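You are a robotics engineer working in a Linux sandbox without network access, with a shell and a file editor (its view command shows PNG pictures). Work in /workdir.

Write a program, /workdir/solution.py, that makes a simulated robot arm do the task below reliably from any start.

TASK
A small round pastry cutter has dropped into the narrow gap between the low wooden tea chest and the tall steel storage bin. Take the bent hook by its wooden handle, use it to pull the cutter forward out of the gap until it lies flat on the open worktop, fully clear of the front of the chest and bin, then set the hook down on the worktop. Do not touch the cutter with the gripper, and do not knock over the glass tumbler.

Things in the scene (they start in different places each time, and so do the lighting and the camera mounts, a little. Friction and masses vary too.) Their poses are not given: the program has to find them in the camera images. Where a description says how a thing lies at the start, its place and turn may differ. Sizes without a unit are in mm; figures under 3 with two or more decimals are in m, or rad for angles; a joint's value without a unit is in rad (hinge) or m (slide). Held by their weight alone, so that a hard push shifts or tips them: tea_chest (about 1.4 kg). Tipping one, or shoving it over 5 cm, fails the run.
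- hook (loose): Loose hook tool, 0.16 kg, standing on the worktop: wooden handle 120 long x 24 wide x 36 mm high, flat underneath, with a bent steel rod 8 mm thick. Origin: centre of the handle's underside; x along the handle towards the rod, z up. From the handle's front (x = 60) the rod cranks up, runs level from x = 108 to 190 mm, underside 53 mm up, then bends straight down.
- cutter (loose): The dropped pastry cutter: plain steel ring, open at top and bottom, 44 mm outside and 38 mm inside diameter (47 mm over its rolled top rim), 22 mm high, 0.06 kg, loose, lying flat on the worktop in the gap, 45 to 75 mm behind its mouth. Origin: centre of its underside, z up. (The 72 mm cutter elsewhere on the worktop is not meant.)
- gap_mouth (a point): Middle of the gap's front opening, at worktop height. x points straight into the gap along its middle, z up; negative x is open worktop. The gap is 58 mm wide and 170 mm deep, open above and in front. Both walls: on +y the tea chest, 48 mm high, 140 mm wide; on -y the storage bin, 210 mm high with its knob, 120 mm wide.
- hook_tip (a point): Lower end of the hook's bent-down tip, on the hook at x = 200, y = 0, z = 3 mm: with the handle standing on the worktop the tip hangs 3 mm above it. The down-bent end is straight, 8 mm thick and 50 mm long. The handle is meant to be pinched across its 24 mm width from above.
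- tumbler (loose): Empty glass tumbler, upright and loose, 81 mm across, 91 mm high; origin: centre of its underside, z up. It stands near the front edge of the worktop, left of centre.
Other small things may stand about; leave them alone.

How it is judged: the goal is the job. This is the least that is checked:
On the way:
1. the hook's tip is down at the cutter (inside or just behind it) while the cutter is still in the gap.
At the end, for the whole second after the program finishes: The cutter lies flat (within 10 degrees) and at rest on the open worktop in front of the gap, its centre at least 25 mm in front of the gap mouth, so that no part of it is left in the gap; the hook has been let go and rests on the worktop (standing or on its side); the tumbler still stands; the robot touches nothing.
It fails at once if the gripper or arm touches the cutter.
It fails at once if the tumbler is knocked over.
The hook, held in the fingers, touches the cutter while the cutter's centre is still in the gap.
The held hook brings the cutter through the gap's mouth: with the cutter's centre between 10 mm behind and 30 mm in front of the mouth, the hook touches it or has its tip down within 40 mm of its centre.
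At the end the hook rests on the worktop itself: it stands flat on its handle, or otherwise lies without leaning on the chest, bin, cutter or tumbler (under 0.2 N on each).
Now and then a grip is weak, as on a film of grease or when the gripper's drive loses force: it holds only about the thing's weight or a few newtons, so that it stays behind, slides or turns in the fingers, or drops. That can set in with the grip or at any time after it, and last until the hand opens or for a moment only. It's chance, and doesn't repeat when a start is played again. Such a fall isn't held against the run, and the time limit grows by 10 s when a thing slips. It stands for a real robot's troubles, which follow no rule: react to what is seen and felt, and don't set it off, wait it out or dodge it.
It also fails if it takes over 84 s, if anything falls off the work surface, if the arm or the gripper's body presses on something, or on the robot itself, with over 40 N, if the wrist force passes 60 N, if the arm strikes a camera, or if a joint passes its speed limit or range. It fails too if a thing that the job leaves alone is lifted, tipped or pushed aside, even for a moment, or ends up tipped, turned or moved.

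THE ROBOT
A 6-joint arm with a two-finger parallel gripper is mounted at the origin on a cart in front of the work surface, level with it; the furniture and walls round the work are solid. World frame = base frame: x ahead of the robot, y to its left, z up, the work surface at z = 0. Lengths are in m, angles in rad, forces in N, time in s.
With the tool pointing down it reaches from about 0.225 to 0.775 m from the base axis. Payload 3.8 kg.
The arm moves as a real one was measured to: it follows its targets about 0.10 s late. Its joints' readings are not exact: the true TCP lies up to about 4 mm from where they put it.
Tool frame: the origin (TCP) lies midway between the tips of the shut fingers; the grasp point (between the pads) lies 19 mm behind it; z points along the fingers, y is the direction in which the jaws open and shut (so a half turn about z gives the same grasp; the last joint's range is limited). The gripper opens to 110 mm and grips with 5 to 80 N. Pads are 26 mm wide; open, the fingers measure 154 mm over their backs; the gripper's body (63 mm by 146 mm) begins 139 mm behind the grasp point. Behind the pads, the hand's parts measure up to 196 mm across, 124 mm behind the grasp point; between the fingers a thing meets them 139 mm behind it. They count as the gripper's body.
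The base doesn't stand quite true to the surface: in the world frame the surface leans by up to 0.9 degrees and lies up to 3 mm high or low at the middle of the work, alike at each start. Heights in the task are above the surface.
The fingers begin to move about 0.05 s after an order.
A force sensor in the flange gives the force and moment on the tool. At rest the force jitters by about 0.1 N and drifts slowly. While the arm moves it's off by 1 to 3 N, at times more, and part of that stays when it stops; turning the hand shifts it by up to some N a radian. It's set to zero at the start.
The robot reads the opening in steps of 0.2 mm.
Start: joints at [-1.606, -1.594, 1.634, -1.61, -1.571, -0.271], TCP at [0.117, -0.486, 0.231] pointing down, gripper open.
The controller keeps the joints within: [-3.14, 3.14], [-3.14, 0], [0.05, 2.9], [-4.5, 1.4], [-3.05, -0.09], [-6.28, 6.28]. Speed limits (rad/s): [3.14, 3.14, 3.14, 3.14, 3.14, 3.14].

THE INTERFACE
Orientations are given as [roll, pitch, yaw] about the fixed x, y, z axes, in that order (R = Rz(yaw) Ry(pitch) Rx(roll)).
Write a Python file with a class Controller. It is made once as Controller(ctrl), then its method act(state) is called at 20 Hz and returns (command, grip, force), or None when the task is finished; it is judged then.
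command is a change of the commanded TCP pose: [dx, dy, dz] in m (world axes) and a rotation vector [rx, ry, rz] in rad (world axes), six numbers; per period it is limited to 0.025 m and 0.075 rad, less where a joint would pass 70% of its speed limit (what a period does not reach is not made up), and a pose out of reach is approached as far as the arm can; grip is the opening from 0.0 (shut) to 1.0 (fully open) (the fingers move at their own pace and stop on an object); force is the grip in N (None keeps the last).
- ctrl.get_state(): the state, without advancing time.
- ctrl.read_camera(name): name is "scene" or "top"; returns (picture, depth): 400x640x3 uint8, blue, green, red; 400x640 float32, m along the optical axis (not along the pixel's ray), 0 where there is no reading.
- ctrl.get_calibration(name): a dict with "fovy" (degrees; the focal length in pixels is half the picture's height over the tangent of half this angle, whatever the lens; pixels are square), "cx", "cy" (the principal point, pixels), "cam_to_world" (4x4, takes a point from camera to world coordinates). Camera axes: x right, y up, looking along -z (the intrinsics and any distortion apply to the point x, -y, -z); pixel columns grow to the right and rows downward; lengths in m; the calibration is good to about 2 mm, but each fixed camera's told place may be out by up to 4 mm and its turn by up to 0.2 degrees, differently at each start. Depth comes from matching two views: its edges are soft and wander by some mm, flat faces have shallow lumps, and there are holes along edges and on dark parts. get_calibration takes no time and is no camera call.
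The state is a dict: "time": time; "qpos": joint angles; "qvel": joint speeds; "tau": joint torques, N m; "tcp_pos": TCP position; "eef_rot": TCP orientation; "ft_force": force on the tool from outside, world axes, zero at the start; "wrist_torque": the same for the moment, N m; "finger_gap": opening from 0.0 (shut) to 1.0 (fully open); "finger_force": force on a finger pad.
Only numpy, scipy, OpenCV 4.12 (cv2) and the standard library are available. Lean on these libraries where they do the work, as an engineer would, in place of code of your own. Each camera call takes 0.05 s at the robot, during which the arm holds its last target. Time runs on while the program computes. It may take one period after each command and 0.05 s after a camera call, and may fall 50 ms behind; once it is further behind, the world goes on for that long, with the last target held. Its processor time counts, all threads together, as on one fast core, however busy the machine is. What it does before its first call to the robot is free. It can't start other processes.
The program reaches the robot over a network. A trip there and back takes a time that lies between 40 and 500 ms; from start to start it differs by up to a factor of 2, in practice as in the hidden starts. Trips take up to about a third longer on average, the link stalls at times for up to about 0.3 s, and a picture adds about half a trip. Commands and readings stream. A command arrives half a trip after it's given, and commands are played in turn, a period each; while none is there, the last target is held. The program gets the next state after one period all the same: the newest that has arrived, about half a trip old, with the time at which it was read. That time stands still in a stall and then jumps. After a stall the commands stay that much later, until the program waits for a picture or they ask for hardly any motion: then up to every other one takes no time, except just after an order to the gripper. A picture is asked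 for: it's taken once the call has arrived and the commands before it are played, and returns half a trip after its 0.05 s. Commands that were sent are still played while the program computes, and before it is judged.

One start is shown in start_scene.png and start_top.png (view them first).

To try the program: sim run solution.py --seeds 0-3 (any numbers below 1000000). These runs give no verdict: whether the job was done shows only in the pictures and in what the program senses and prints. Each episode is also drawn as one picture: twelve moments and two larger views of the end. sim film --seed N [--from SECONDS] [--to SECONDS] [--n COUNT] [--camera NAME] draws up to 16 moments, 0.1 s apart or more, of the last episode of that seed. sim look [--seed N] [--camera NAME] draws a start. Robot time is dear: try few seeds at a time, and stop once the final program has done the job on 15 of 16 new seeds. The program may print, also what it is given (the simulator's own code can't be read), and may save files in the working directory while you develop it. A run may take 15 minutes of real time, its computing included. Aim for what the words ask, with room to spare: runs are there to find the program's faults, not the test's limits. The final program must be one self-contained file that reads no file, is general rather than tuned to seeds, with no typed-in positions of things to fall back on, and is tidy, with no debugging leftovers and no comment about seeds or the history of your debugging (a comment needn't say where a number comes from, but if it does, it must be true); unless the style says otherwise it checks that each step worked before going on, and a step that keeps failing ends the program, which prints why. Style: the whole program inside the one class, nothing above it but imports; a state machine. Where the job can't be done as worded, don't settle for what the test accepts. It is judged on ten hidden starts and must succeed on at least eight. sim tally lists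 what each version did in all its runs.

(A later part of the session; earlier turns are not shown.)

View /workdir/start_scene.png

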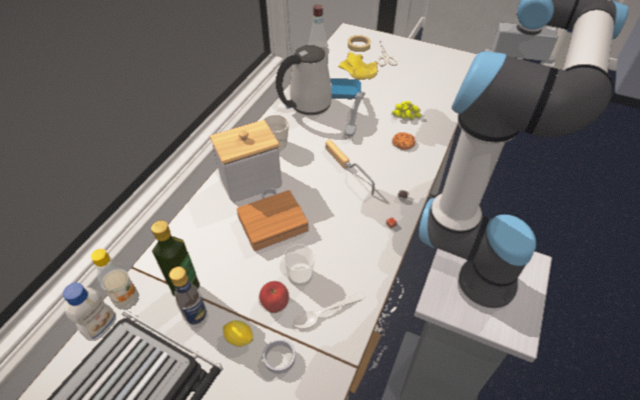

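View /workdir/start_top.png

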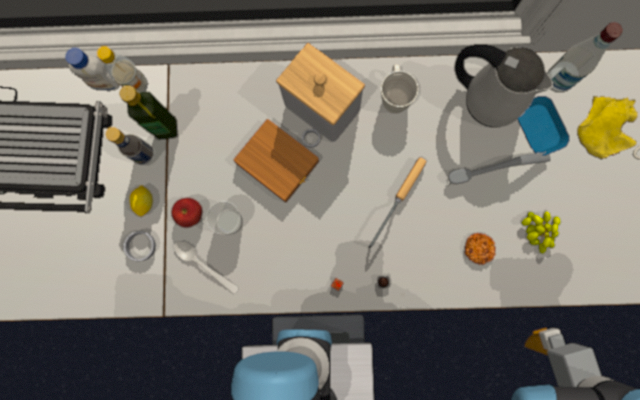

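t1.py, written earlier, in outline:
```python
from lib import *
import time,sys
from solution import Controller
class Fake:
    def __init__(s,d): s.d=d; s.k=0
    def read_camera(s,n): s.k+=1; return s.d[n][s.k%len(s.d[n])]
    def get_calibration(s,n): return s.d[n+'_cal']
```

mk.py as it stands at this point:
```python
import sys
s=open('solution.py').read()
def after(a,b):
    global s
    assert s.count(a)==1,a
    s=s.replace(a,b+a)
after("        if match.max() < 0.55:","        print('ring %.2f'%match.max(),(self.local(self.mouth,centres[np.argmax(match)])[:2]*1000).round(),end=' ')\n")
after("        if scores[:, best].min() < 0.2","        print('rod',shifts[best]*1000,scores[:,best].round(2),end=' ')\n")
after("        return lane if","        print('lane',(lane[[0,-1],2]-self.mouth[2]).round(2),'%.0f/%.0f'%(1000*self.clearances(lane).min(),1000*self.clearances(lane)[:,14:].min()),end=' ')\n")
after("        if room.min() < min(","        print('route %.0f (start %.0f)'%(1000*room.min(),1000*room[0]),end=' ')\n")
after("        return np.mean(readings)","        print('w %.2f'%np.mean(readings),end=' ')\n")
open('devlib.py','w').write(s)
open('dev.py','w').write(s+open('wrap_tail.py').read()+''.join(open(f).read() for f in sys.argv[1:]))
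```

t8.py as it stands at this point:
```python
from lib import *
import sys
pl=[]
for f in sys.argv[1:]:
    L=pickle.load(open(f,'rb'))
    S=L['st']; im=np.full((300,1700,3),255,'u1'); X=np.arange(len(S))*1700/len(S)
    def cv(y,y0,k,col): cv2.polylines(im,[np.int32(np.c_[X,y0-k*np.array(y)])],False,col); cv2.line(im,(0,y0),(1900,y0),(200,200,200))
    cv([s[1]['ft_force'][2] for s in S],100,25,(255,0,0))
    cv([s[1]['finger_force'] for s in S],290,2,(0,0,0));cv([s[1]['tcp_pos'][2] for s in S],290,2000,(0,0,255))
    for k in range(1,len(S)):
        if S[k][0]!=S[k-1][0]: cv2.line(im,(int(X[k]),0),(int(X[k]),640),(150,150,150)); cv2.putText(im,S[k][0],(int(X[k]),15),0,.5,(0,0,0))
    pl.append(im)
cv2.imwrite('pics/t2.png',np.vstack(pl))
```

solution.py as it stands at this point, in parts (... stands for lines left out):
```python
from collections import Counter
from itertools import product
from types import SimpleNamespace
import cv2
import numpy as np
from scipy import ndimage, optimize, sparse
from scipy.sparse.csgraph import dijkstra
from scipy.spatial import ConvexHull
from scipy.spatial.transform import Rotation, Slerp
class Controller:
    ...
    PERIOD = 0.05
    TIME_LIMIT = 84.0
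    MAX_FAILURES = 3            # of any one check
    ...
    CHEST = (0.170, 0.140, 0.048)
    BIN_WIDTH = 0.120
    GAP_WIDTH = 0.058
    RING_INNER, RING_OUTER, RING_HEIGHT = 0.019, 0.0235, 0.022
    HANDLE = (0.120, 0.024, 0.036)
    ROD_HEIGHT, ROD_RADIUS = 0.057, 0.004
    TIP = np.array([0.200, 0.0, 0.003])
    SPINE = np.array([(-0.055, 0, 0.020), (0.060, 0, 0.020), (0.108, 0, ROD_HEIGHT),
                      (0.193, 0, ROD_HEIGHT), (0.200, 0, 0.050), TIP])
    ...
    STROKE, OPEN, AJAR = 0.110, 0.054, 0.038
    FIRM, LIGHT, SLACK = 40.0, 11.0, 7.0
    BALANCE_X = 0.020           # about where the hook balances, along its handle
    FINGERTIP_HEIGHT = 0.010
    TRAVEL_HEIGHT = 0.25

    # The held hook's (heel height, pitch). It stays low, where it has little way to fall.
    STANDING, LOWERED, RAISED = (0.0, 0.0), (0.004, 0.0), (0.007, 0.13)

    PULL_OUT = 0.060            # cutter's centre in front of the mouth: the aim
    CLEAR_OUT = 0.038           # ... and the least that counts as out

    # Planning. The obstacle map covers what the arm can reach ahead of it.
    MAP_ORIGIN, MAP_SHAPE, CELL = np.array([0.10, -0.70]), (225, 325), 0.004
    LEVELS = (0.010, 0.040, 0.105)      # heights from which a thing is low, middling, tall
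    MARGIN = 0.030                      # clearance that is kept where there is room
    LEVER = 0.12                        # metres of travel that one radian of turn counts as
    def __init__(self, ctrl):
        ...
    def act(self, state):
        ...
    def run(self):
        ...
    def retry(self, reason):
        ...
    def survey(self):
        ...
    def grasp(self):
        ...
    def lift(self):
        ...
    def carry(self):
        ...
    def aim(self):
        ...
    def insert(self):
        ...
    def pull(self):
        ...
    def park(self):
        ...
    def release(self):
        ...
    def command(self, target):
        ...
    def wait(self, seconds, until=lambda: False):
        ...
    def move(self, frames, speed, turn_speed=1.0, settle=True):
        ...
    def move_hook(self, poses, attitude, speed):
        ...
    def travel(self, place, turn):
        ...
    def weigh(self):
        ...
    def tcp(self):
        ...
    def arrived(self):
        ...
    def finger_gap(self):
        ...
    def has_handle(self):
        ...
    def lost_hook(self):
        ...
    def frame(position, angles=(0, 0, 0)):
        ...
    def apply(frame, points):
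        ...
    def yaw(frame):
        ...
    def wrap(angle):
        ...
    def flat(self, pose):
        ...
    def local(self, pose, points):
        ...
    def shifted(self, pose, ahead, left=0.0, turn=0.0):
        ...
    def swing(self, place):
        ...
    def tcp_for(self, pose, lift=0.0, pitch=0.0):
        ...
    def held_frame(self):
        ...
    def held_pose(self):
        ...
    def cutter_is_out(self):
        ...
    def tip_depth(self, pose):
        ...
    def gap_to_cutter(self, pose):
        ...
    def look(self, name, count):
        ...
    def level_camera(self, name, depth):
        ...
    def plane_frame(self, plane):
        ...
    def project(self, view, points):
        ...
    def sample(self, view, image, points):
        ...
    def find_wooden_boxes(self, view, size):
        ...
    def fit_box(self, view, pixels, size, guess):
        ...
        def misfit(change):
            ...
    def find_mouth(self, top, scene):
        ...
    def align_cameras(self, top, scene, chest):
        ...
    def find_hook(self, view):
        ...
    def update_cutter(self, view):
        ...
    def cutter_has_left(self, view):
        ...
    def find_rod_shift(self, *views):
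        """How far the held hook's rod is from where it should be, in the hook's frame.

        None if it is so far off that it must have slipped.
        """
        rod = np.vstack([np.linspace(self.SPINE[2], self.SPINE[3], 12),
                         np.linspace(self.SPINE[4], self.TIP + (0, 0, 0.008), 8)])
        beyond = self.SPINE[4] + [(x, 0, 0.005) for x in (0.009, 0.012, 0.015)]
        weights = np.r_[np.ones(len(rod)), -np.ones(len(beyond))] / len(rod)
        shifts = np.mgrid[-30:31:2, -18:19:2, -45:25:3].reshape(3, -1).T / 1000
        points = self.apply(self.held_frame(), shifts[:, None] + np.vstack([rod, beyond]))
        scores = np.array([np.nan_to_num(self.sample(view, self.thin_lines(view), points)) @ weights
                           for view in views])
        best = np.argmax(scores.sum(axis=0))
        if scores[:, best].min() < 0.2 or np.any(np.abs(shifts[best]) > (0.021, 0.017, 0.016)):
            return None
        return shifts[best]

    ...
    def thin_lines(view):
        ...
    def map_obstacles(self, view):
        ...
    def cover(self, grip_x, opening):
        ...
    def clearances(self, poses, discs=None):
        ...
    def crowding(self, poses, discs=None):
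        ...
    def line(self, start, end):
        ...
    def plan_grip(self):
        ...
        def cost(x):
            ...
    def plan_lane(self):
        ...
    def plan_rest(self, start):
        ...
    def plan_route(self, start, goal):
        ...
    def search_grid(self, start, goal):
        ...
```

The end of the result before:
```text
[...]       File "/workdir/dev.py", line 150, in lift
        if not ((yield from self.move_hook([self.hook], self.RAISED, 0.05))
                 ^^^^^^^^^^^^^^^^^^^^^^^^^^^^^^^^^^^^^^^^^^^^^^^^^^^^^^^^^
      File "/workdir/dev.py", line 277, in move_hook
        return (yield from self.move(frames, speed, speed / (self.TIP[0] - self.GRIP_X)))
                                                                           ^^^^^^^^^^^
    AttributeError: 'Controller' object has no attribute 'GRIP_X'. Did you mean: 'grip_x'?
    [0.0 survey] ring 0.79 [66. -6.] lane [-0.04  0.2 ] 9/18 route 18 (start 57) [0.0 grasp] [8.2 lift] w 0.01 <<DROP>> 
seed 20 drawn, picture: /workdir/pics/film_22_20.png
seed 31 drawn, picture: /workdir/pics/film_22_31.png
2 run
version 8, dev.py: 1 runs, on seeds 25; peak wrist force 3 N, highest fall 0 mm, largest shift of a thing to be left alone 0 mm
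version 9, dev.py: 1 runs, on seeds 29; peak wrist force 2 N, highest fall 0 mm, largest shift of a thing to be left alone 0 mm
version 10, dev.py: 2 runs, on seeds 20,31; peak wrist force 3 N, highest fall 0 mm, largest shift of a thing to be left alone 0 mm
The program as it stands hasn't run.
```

```bash
cd /workdir; sed -i 's/self.GRIP_X/self.grip_x/' solution.py; cat > dry.py <<'E'
from t1 import *
import re
from scipy.spatial.transform import Rotation as R
c=Controller(Fake(load(6))); assert not [a for a in set(re.findall(r'self\.(\w+)',open('solution.py').read())) if not hasattr(c,a)]
c.find_rod_shift=lambda *v:np.zeros(3)
st=dict(load(6)['state']); mx=np.zeros(2)
while (r:=c.act(st)) is not None:
    mx=np.maximum(mx,[np.linalg.norm(r[0][:3]),np.linalg.norm(r[0][3:])])
    st=dict(st,time=st['time']+.05,tcp_pos=st['tcp_pos']+r[0][:3],eef_rot=(R.from_rotvec(r[0][3:])*R.from_euler('xyz',st['eef_rot'])).as_euler('xyz'),finger_gap=max(r[1],.2),finger_force=r[2]*(r[1]==0),ft_force=np.array([0,0,-1.6*(r[1]==0)]))
print('ok',mx)
E
t(){ echo "TAG,AT,DUR,BLIND=$1" > x_p.py; python3 mk.py x_drop.py x_p.py; sim run dev.py --seeds $2; }
python3 dry.py && { t "'pull',25,8,False" 25; t "'insert',27,999,True" 31; sim tally | tail -3; }
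```

```text
17.2 s: the cutter did not come out
38.5 s: the cutter did not come out
59.9 s: the cutter did not come out
Giving up: the cutter did not come out, 3 times.
ok [0.0223 0.0501]
seed 25: ran (59.02 s, 0.93 s of it while the program computed)
  peaks (forces smoothed over 0.04 s; joint_speed as a share of its limit): {'wrist_N': 16.96, 'joint_speed': 0.45}
  printed:
    [0.0 survey] ring 0.77 [44. -4.] lane [0. 0.] 15/93 route 37 (start 74) [0.0 grasp] [7.6 lift] w -0.60 w 1.46 [10.3 carry] [15.0 aim] rod [-16.   2.   0.] [0.59 0.41] ring 0.76 [46. -2.] lane [0.04 0.  ] 15/93 [15.1 insert] w 1.32 w 1.19 w -0.13 [21.0 pull] <<DROP>> 22.6 s: the hook was lost or blocked while pulling
    [22.6 release] [27.1 survey] ring 0.76 [ 0. -2.] lane [0. 0.] 22/93 route 39 (start 39) [27.2 grasp] [33.8 lift] w -0.75 w 1.80 [36.3 carry] [37.6 aim] rod [-2.  2.  0.] [0.55 0.71] ring 0.71 [ 0. -2.] lane [0. 0.] 22/93 [37.6 insert] w 1.36 w 1.57 w 0.97 [42.9 pull] ring 0.74 [-62.  -2.] [48.3 park] rod [ -4.  -6. -12.] [0.39 0.53] [50.5 release] [55.9 survey] ring 0.77 [-60.   0.] Done: the cutter is 60 mm in front of the gap, the hook stands free.
    data/r17810458.pkl
seed 25 drawn, picture: /workdir/pics/film_23_25.png
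1 run
seed 31: ran (61.43 s, 0.96 s of it while the program computed)
  peaks (forces smoothed over 0.04 s; joint_speed as a share of its limit): {'wrist_N': 16.57, 'joint_speed': 0.29}
  printed:
    [0.0 survey] ring 0.79 [66. -6.] lane [-0.04  0.2 ] 9/18 route 18 (start 57) [0.0 grasp] [8.1 lift] w -0.11 w 2.03 [10.9 carry] [13.4 aim] rod [ 4.  0. -6.] [0.79 0.71] ring 0.80 [64. -2.] lane [0.04 0.1 ] 13/32 [13.5 insert] w 1.51 <<DROP>> w -0.25 20.9 s: the hook came to rest on something instead of entering the cutter
    [20.9 release] [26.0 survey] ring 0.83 [66. -4.] lane [0.04 0.1 ] 9/31 route 31 (start 39) [26.1 grasp] [33.1 lift] w 0.11 w 2.19 [35.3 carry] [36.6 aim] rod [ 0.  2. -3.] [0.81 0.57] ring 0.78 [66. -4.] lane [0.04 0.1 ] 9/31 [36.7 insert] w 1.69 w 1.79 w 1.81 [43.4 pull] ring 0.69 [-60.   0.] [50.3 park] rod [ 0.  0. -3.] [0.68 0.72] [52.8 release] [58.1 survey] ring 0.71 [-60.   2.] Done: the cutter is 60 mm in front of the gap, the hook stands free.
    data/r17920001.pkl
seed 31 drawn, picture: /workdir/pics/film_24_31.png
1 run
version 11, dev.py: 1 runs, on seeds 25; peak wrist force 17 N, highest fall 0 mm, largest shift of a thing to be left alone 0 mm
version 12, dev.py: 1 runs, on seeds 31; peak wrist force 17 N, highest fall 3 mm, largest shift of a thing to be left alone 0 mm
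The program as it stands hasn't run.
```

```bash
cd /workdir; python3 t8.py data/r17810458.pkl data/r17920001.pkl
```

View /workdir/pics/t2.png

View /workdir/pics/film_23_25.png

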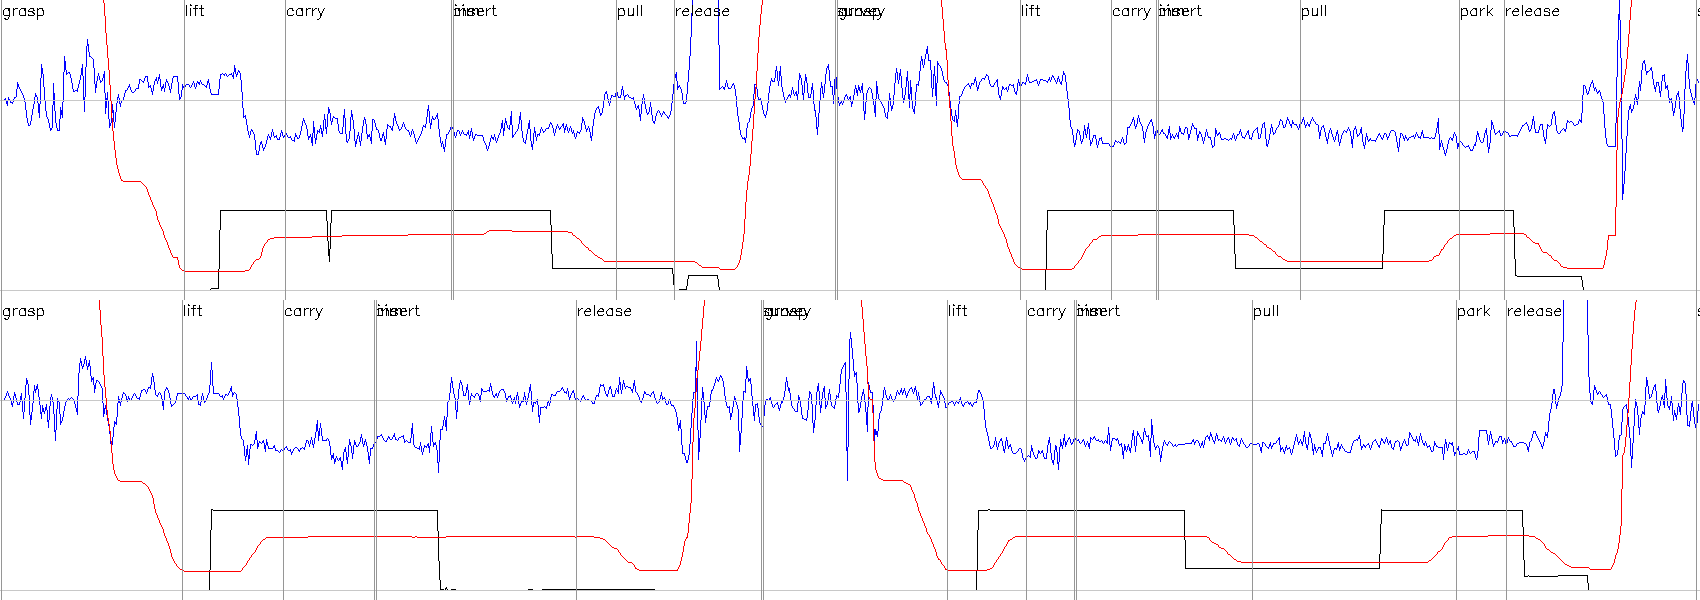

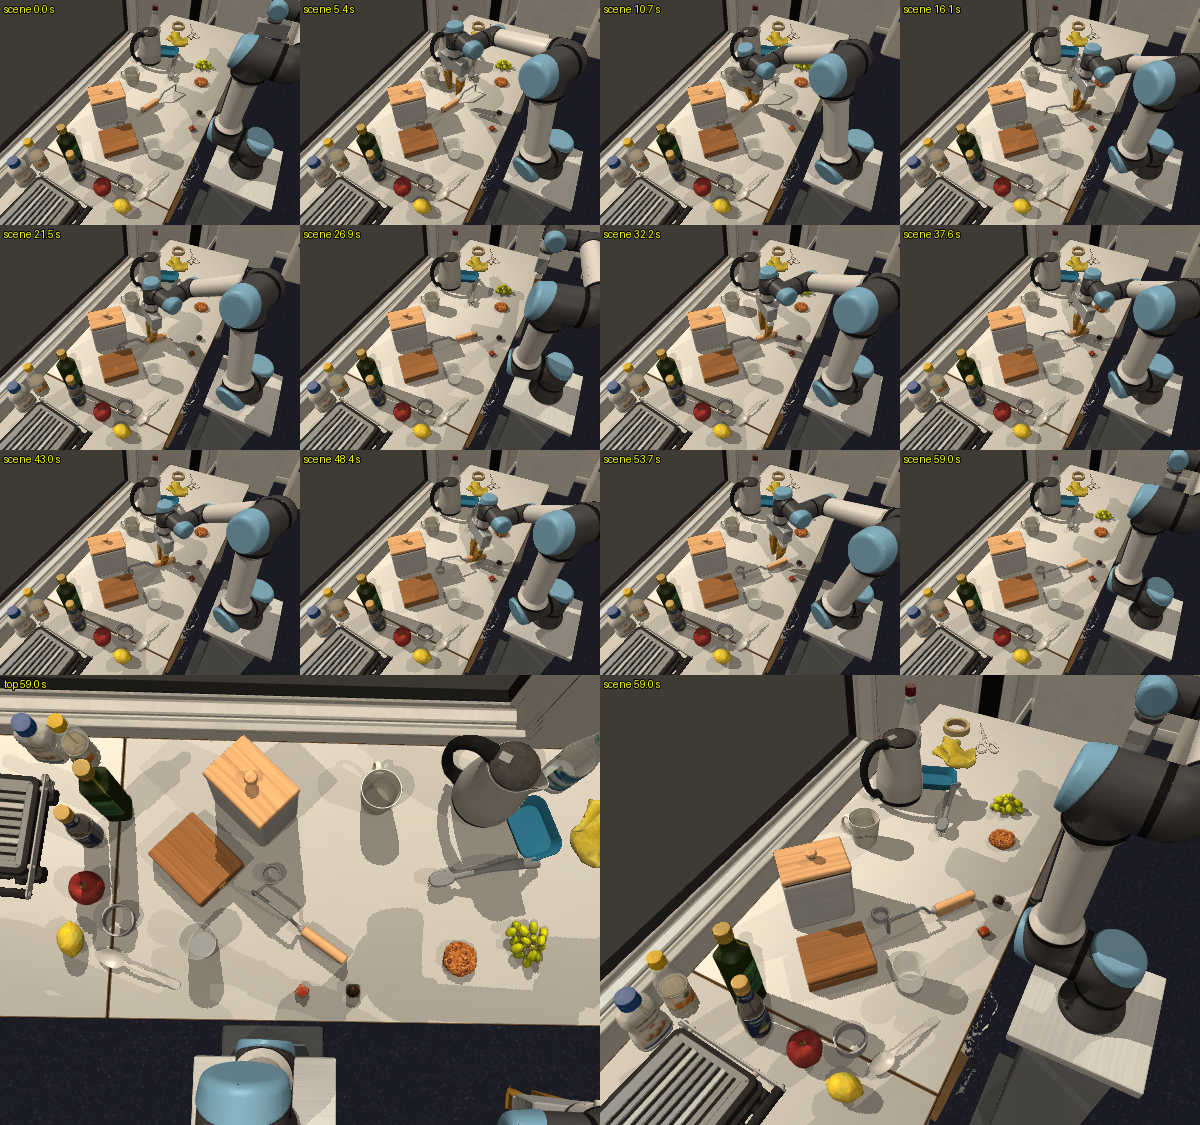

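```bash
cd /workdir; sed -i 's/(0.021, 0.017, 0.016)/(0.025, 0.017, 0.016)/; s/(0.004, 0.0), (0.007, 0.13)/(0.005, 0.0), (0.008, 0.13)/' solution.py; python3 dry.py; awk 'length>105' solution.py; sed -n 1,232p solution.py
```

```text
17.2 s: the cutter did not come out
38.5 s: the cutter did not come out
59.9 s: the cutter did not come out
Giving up: the cutter did not come out, 3 times.
ok [0.0223 0.0501]
from collections import Counter
from itertools import product
from types import SimpleNamespace

import cv2
import numpy as np
from scipy import ndimage, optimize, sparse
from scipy.sparse.csgraph import dijkstra
from scipy.spatial import ConvexHull
from scipy.spatial.transform import Rotation, Slerp


class Controller:
    """Pulls the pastry cutter out of the gap with the hook.

    A state machine: each state is a generator that yields one robot command per
    period and returns the next state (None ends the program).

        survey > grasp > lift > carry > aim > insert > pull > park > release > survey

    A step whose check fails goes to release, and the next survey starts afresh.

    Things are placed in the worktop frame: the world frame, levelled so that the
    worktop is z = 0. A "pose" is (x, y, yaw) in it; a "frame" is a 4x4 matrix.
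    """

    PERIOD = 0.05
    TIME_LIMIT = 84.0
    MAX_FAILURES = 3            # of any one check

    # Sizes of the things, m. Points of the hook are in its own frame.
    CHEST = (0.170, 0.140, 0.048)
    BIN_WIDTH = 0.120
    GAP_WIDTH = 0.058
    RING_INNER, RING_OUTER, RING_HEIGHT = 0.019, 0.0235, 0.022
    HANDLE = (0.120, 0.024, 0.036)
    ROD_HEIGHT, ROD_RADIUS = 0.057, 0.004
    TIP = np.array([0.200, 0.0, 0.003])
    SPINE = np.array([(-0.055, 0, 0.020), (0.060, 0, 0.020), (0.108, 0, ROD_HEIGHT),
                      (0.193, 0, ROD_HEIGHT), (0.200, 0, 0.050), TIP])

    # The grip. Under the lesser forces the handle gives in the fingers when it meets something.
    STROKE, OPEN, AJAR = 0.110, 0.054, 0.038
    FIRM, LIGHT, SLACK = 40.0, 11.0, 7.0
    BALANCE_X = 0.020           # about where the hook balances, along its handle
    FINGERTIP_HEIGHT = 0.010
    TRAVEL_HEIGHT = 0.25

    # The held hook's (heel height, pitch). It stays low, where it has little way to fall.
    STANDING, LOWERED, RAISED = (0.0, 0.0), (0.005, 0.0), (0.008, 0.13)

    PULL_OUT = 0.060            # cutter's centre in front of the mouth: the aim
    CLEAR_OUT = 0.038           # ... and the least that counts as out

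    # Planning. The obstacle map covers what the arm can reach ahead of it.
    MAP_ORIGIN, MAP_SHAPE, CELL = np.array([0.10, -0.70]), (225, 325), 0.004
    LEVELS = (0.010, 0.040, 0.105)      # heights from which a thing is low, middling, tall
    MARGIN = 0.030                      # clearance that is kept where there is room
    LEVER = 0.12                        # metres of travel that one radian of turn counts as

    def __init__(self, ctrl):
        cv2.setNumThreads(1)
        self.ctrl = ctrl
        self.state = None
        self.home = None        # TCP frame at the start, out of the cameras' way
        self.target = None      # commanded TCP frame in the world
        self.opening, self.force = self.OPEN, self.FIRM
        self.holding = False
        self.grip_x = self.tcp_in_hook = None
        self.cameras = {}
        self.worktop = None     # worktop frame in the world
        self.mouth = self.hook = self.cutter = None
        self.distances = self.discs = self.lane = self.route = None
        self.failures = Counter()
        self.machine = self.run()

    def act(self, state):
        self.state = state
        if self.home is None:
            self.home = self.target = self.tcp()
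        return next(self.machine, None)

    def run(self):
        step = self.survey
        while step is not None:
            step = yield from step()

    def retry(self, reason):
        """Reports and counts a failed check; returns the state to go on with."""
        print(f"{self.state['time']:.1f} s: {reason}")
        self.failures[reason] += 1
        return self.release

    # ---------------------------------------------------------------- states

    def survey(self):
        """With the arm out of the way, finds everything, and either finishes or plans."""
        yield from self.wait(self.PERIOD)
        top = self.look("top", 3)
        if self.mouth is None:
            self.mouth = self.find_mouth(top, self.look("scene", 2))
            if self.mouth is None:
                return self.retry("the chest and the bin were not found")
            # The cameras give the worktop's slope; its height is nearer zero than they can tell.
            slope = np.mean([camera.plane[:2] for camera in self.cameras.values()], axis=0)
            self.worktop = self.plane_frame(np.r_[slope, -slope @ self.mouth[:2]])
        self.hook = self.find_hook(top)
        seen = self.update_cutter(top)
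        if self.hook is None:
            return self.retry("the hook was not found standing on its handle")
        if seen and self.cutter_is_out() and self.gap_to_cutter(self.hook) > 0.015:
            out = -self.local(self.mouth, self.cutter)[0]
            print(f"Done: the cutter is {1000 * out:.0f} mm in front of the gap, the hook stands free.")
            return None
        # A hook left in line with the gap may hide the cutter: it is then picked up to look again.
        if seen:
            self.map_obstacles(top)
        elif self.distances is None or self.tip_depth(self.hook) < -2 * self.PULL_OUT:
            return self.retry("the cutter was not found")
        self.grip_x = self.plan_grip()
        self.discs = self.cover(self.grip_x, self.HANDLE[1])
        self.lane = self.plan_lane()
        self.route = None if self.lane is None else self.plan_route(self.hook, self.lane[-1])
        if self.route is None and not self.cutter_is_out():
            return self.retry("there is no free way for the hook")
        return self.grasp

    def grasp(self):
        """Pinches the handle from above, the way round that keeps the last joint mid-range."""
        coming = 0 if self.route is None else self.route[-1, 2] - self.route[0, 2]
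        ideal = self.state["qpos"][5] + self.swing(self.hook) - coming / 2
        turn = ideal + self.wrap(2 * (self.hook[2] - self.yaw(self.target) - ideal)) / 2
        self.tcp_in_hook = self.frame((self.grip_x, 0, self.FINGERTIP_HEIGHT),
                                      (np.pi, 0, self.yaw(self.target) + turn - self.hook[2]))
        self.opening = self.OPEN
        if not ((yield from self.travel(self.tcp_for(self.hook, self.TRAVEL_HEIGHT)[:3, 3], turn))
                and (yield from self.move([self.tcp_for(self.hook, 0.045)], 0.25))
                and (yield from self.move([self.tcp_for(self.hook)], 0.05))):
            return self.retry("the fingers did not get down to the handle")
        return self.lift

    def lift(self):
        """Closes the fingers and raises the hook, whose weight must then be felt."""
        empty = yield from self.weigh()
        self.opening, self.force = 0.0, self.FIRM
        if not (yield from self.wait(2.5, self.has_handle)):
            return self.retry("the fingers did not close on the handle")
        yield from self.wait(0.2)
        self.holding = True
        if not ((yield from self.move_hook([self.hook], self.RAISED, 0.05))
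                and (yield from self.weigh()) - empty > 0.5):
            return self.retry("the hook did not come up with the fingers")
        return self.park if self.cutter_is_out() else self.carry

    def carry(self):
        """Takes the hook round the other things to the front of the gap."""
        if not (yield from self.move_hook(self.route, self.RAISED, 0.14)):
            return self.retry("the hook was lost or blocked on the way to the gap")
        return self.aim

    def aim(self):
        """Sees the rod and the cutter in the same pictures, so that calibration errors cancel."""
        yield from self.wait(self.PERIOD)
        top = self.look("top", 2)
        shift = self.find_rod_shift(top, self.look("scene", 1))
        if shift is None:
            return self.retry("the hook has slipped in the fingers")
        self.tcp_in_hook[:2, 3] -= shift[:2]
        if self.cutter_has_left(top):
            return self.park
        self.lane = self.plan_lane()
        if self.lane is None:
            return self.retry("there is no free way for the hook")
        return self.insert

    def insert(self):
        """Reaches in over the cutter and lowers the tip. The hook must hang free throughout."""
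        outside = yield from self.weigh()
        if not (yield from self.move_hook(self.lane[::-1], self.RAISED, 0.10)):
            return self.retry("the hook was lost or blocked on the way into the gap")
        self.force = self.LIGHT
        inside = yield from self.weigh()
        if (outside - inside < 1.1 and (yield from self.move_hook(self.lane[:1], self.LOWERED, 0.03))
                and inside - (yield from self.weigh()) < 2.2):
            return self.pull
        yield from self.move_hook(self.lane, self.RAISED, 0.08)
        return self.retry("the hook came to rest on something instead of entering the cutter")

    def pull(self):
        """Draws the cutter out, sees whether it came, and lifts the tip from its middle."""
        if not (yield from self.move_hook(self.lane, self.LOWERED, 0.06)):
            return self.retry("the hook was lost or blocked while pulling")
        came = self.cutter_has_left(self.look("top", 2))
        middle = self.shifted(self.lane[-1], self.RING_INNER - self.ROD_RADIUS)
        self.force = self.FIRM
        if not ((yield from self.move_hook([middle], self.LOWERED, 0.05))
                and (yield from self.move_hook([middle], self.RAISED, 0.05))):
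            return self.retry("the hook was lost or blocked on leaving the cutter")
        return self.park if came else self.retry("the cutter did not come out")

    def park(self):
        """Checks that the tip is up, then takes the hook to a free place beside the cutter."""
        if self.find_rod_shift(self.look("top", 1), self.look("scene", 1)) is None:
            return self.retry("the hook has slipped in the fingers")
        if not (yield from self.move_hook(self.plan_rest(self.held_pose()), self.RAISED, 0.10)):
            return self.retry("the hook was lost or blocked on the way to its resting place")
        return self.release

    def release(self):
        """Sets the hook down where it is, lets go, and takes the arm out of the cameras' way."""
        if self.holding:
            self.holding, self.force = False, self.SLACK
            yield from self.move_hook([self.held_pose()], self.STANDING, 0.03)
        self.opening = self.AJAR
        if not (yield from self.wait(3.0, lambda: self.finger_gap() > self.AJAR - 0.003)):
            print("Giving up: the fingers do not open.")
            return None
        if np.linalg.norm((self.target - self.home)[:3, 3]) > 0.01:
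            above = self.target.copy()
            above[2, 3] = self.TRAVEL_HEIGHT
            yield from self.move([above], 0.25, settle=False)
            if self.cutter_is_out() and self.state["time"] > self.TIME_LIMIT - 9:
                print("The cutter is out and the hook is let go; no time is left for a last look.")
                return None
            yield from self.travel(self.home[:3, 3], self.swing(self.home[:3, 3]))
        for reason, count in self.failures.items():
            if count >= self.MAX_FAILURES:
                print(f"Giving up: {reason}, {count} times.")
                return None
        return self.survey

    # ---------------------------------------------------------------- motion
```

```bash
cd /workdir; python3 - <<'E'
s=open('solution.py').read()
i=s.index("        # A hook left in line"); j=s.index("        self.grip_x = self.plan_grip()")
s=s[:i]+'''        if seen:
            self.map_obstacles(top)
        elif self.distances is not None and self.tip_depth(self.hook) > -2 * self.PULL_OUT:
            # A hook let go in line with the gap may hide the cutter under its tip.
            self.cutter = self.apply(self.flat(self.hook), self.TIP)
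        else:
            return self.retry("the cutter was not found")
'''+s[j:]
s=s.replace('"""Pinches the handle from above, the way round that keeps the last joint mid-range."""','"""Lowers the open fingers round the handle, turned so the last joint stays mid-range."""')
open('solution.py','w').write(s)
E
python3 dry.py | tail -1 && sim run solution.py --seeds 1000-1003
```

```text
ok [0.0223 0.0501]
seed 1000: ran (6.77 s, 0.56 s of it while the program computed)
  peaks (forces smoothed over 0.04 s; joint_speed as a share of its limit): {'wrist_N': 0.03, 'joint_speed': 0.0}
  printed:
    0.0 s: there is no free way for the hook
    2.3 s: there is no free way for the hook
    3.8 s: there is no free way for the hook
    Giving up: there is no free way for the hook, 3 times.
seed 1001: ran (34.96 s, 0.66 s of it while the program computed)
  peaks (forces smoothed over 0.04 s; joint_speed as a share of its limit): {'wrist_N': 2.57, 'joint_speed': 0.27}
  printed:
    Done: the cutter is 58 mm in front of the gap, the hook stands free.
seed 1002: ran (42.18 s, 0.62 s of it while the program computed)
  peaks (forces smoothed over 0.04 s; joint_speed as a share of its limit): {'wrist_N': 3.07, 'joint_speed': 0.28}
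  printed:
    Done: the cutter is 60 mm in front of the gap, the hook stands free.
seed 1003: ran (53.95 s, 0.82 s of it while the program computed)
  peaks (forces smoothed over 0.04 s; joint_speed as a share of its limit): {'wrist_N': 14.0, 'joint_speed': 0.49}
  printed:
    15.4 s: the hook has slipped in the fingers
    Done: the cutter is 64 mm in front of the gap, the hook stands free.
seed 1000 drawn, picture: /workdir/pics/film_28_1000.png
seed 1001 drawn, picture: /workdir/pics/film_28_1001.png
seed 1002 drawn, picture: /workdir/pics/film_28_1002.png
seed 1003 drawn, picture: /workdir/pics/film_28_1003.png
4 run
```

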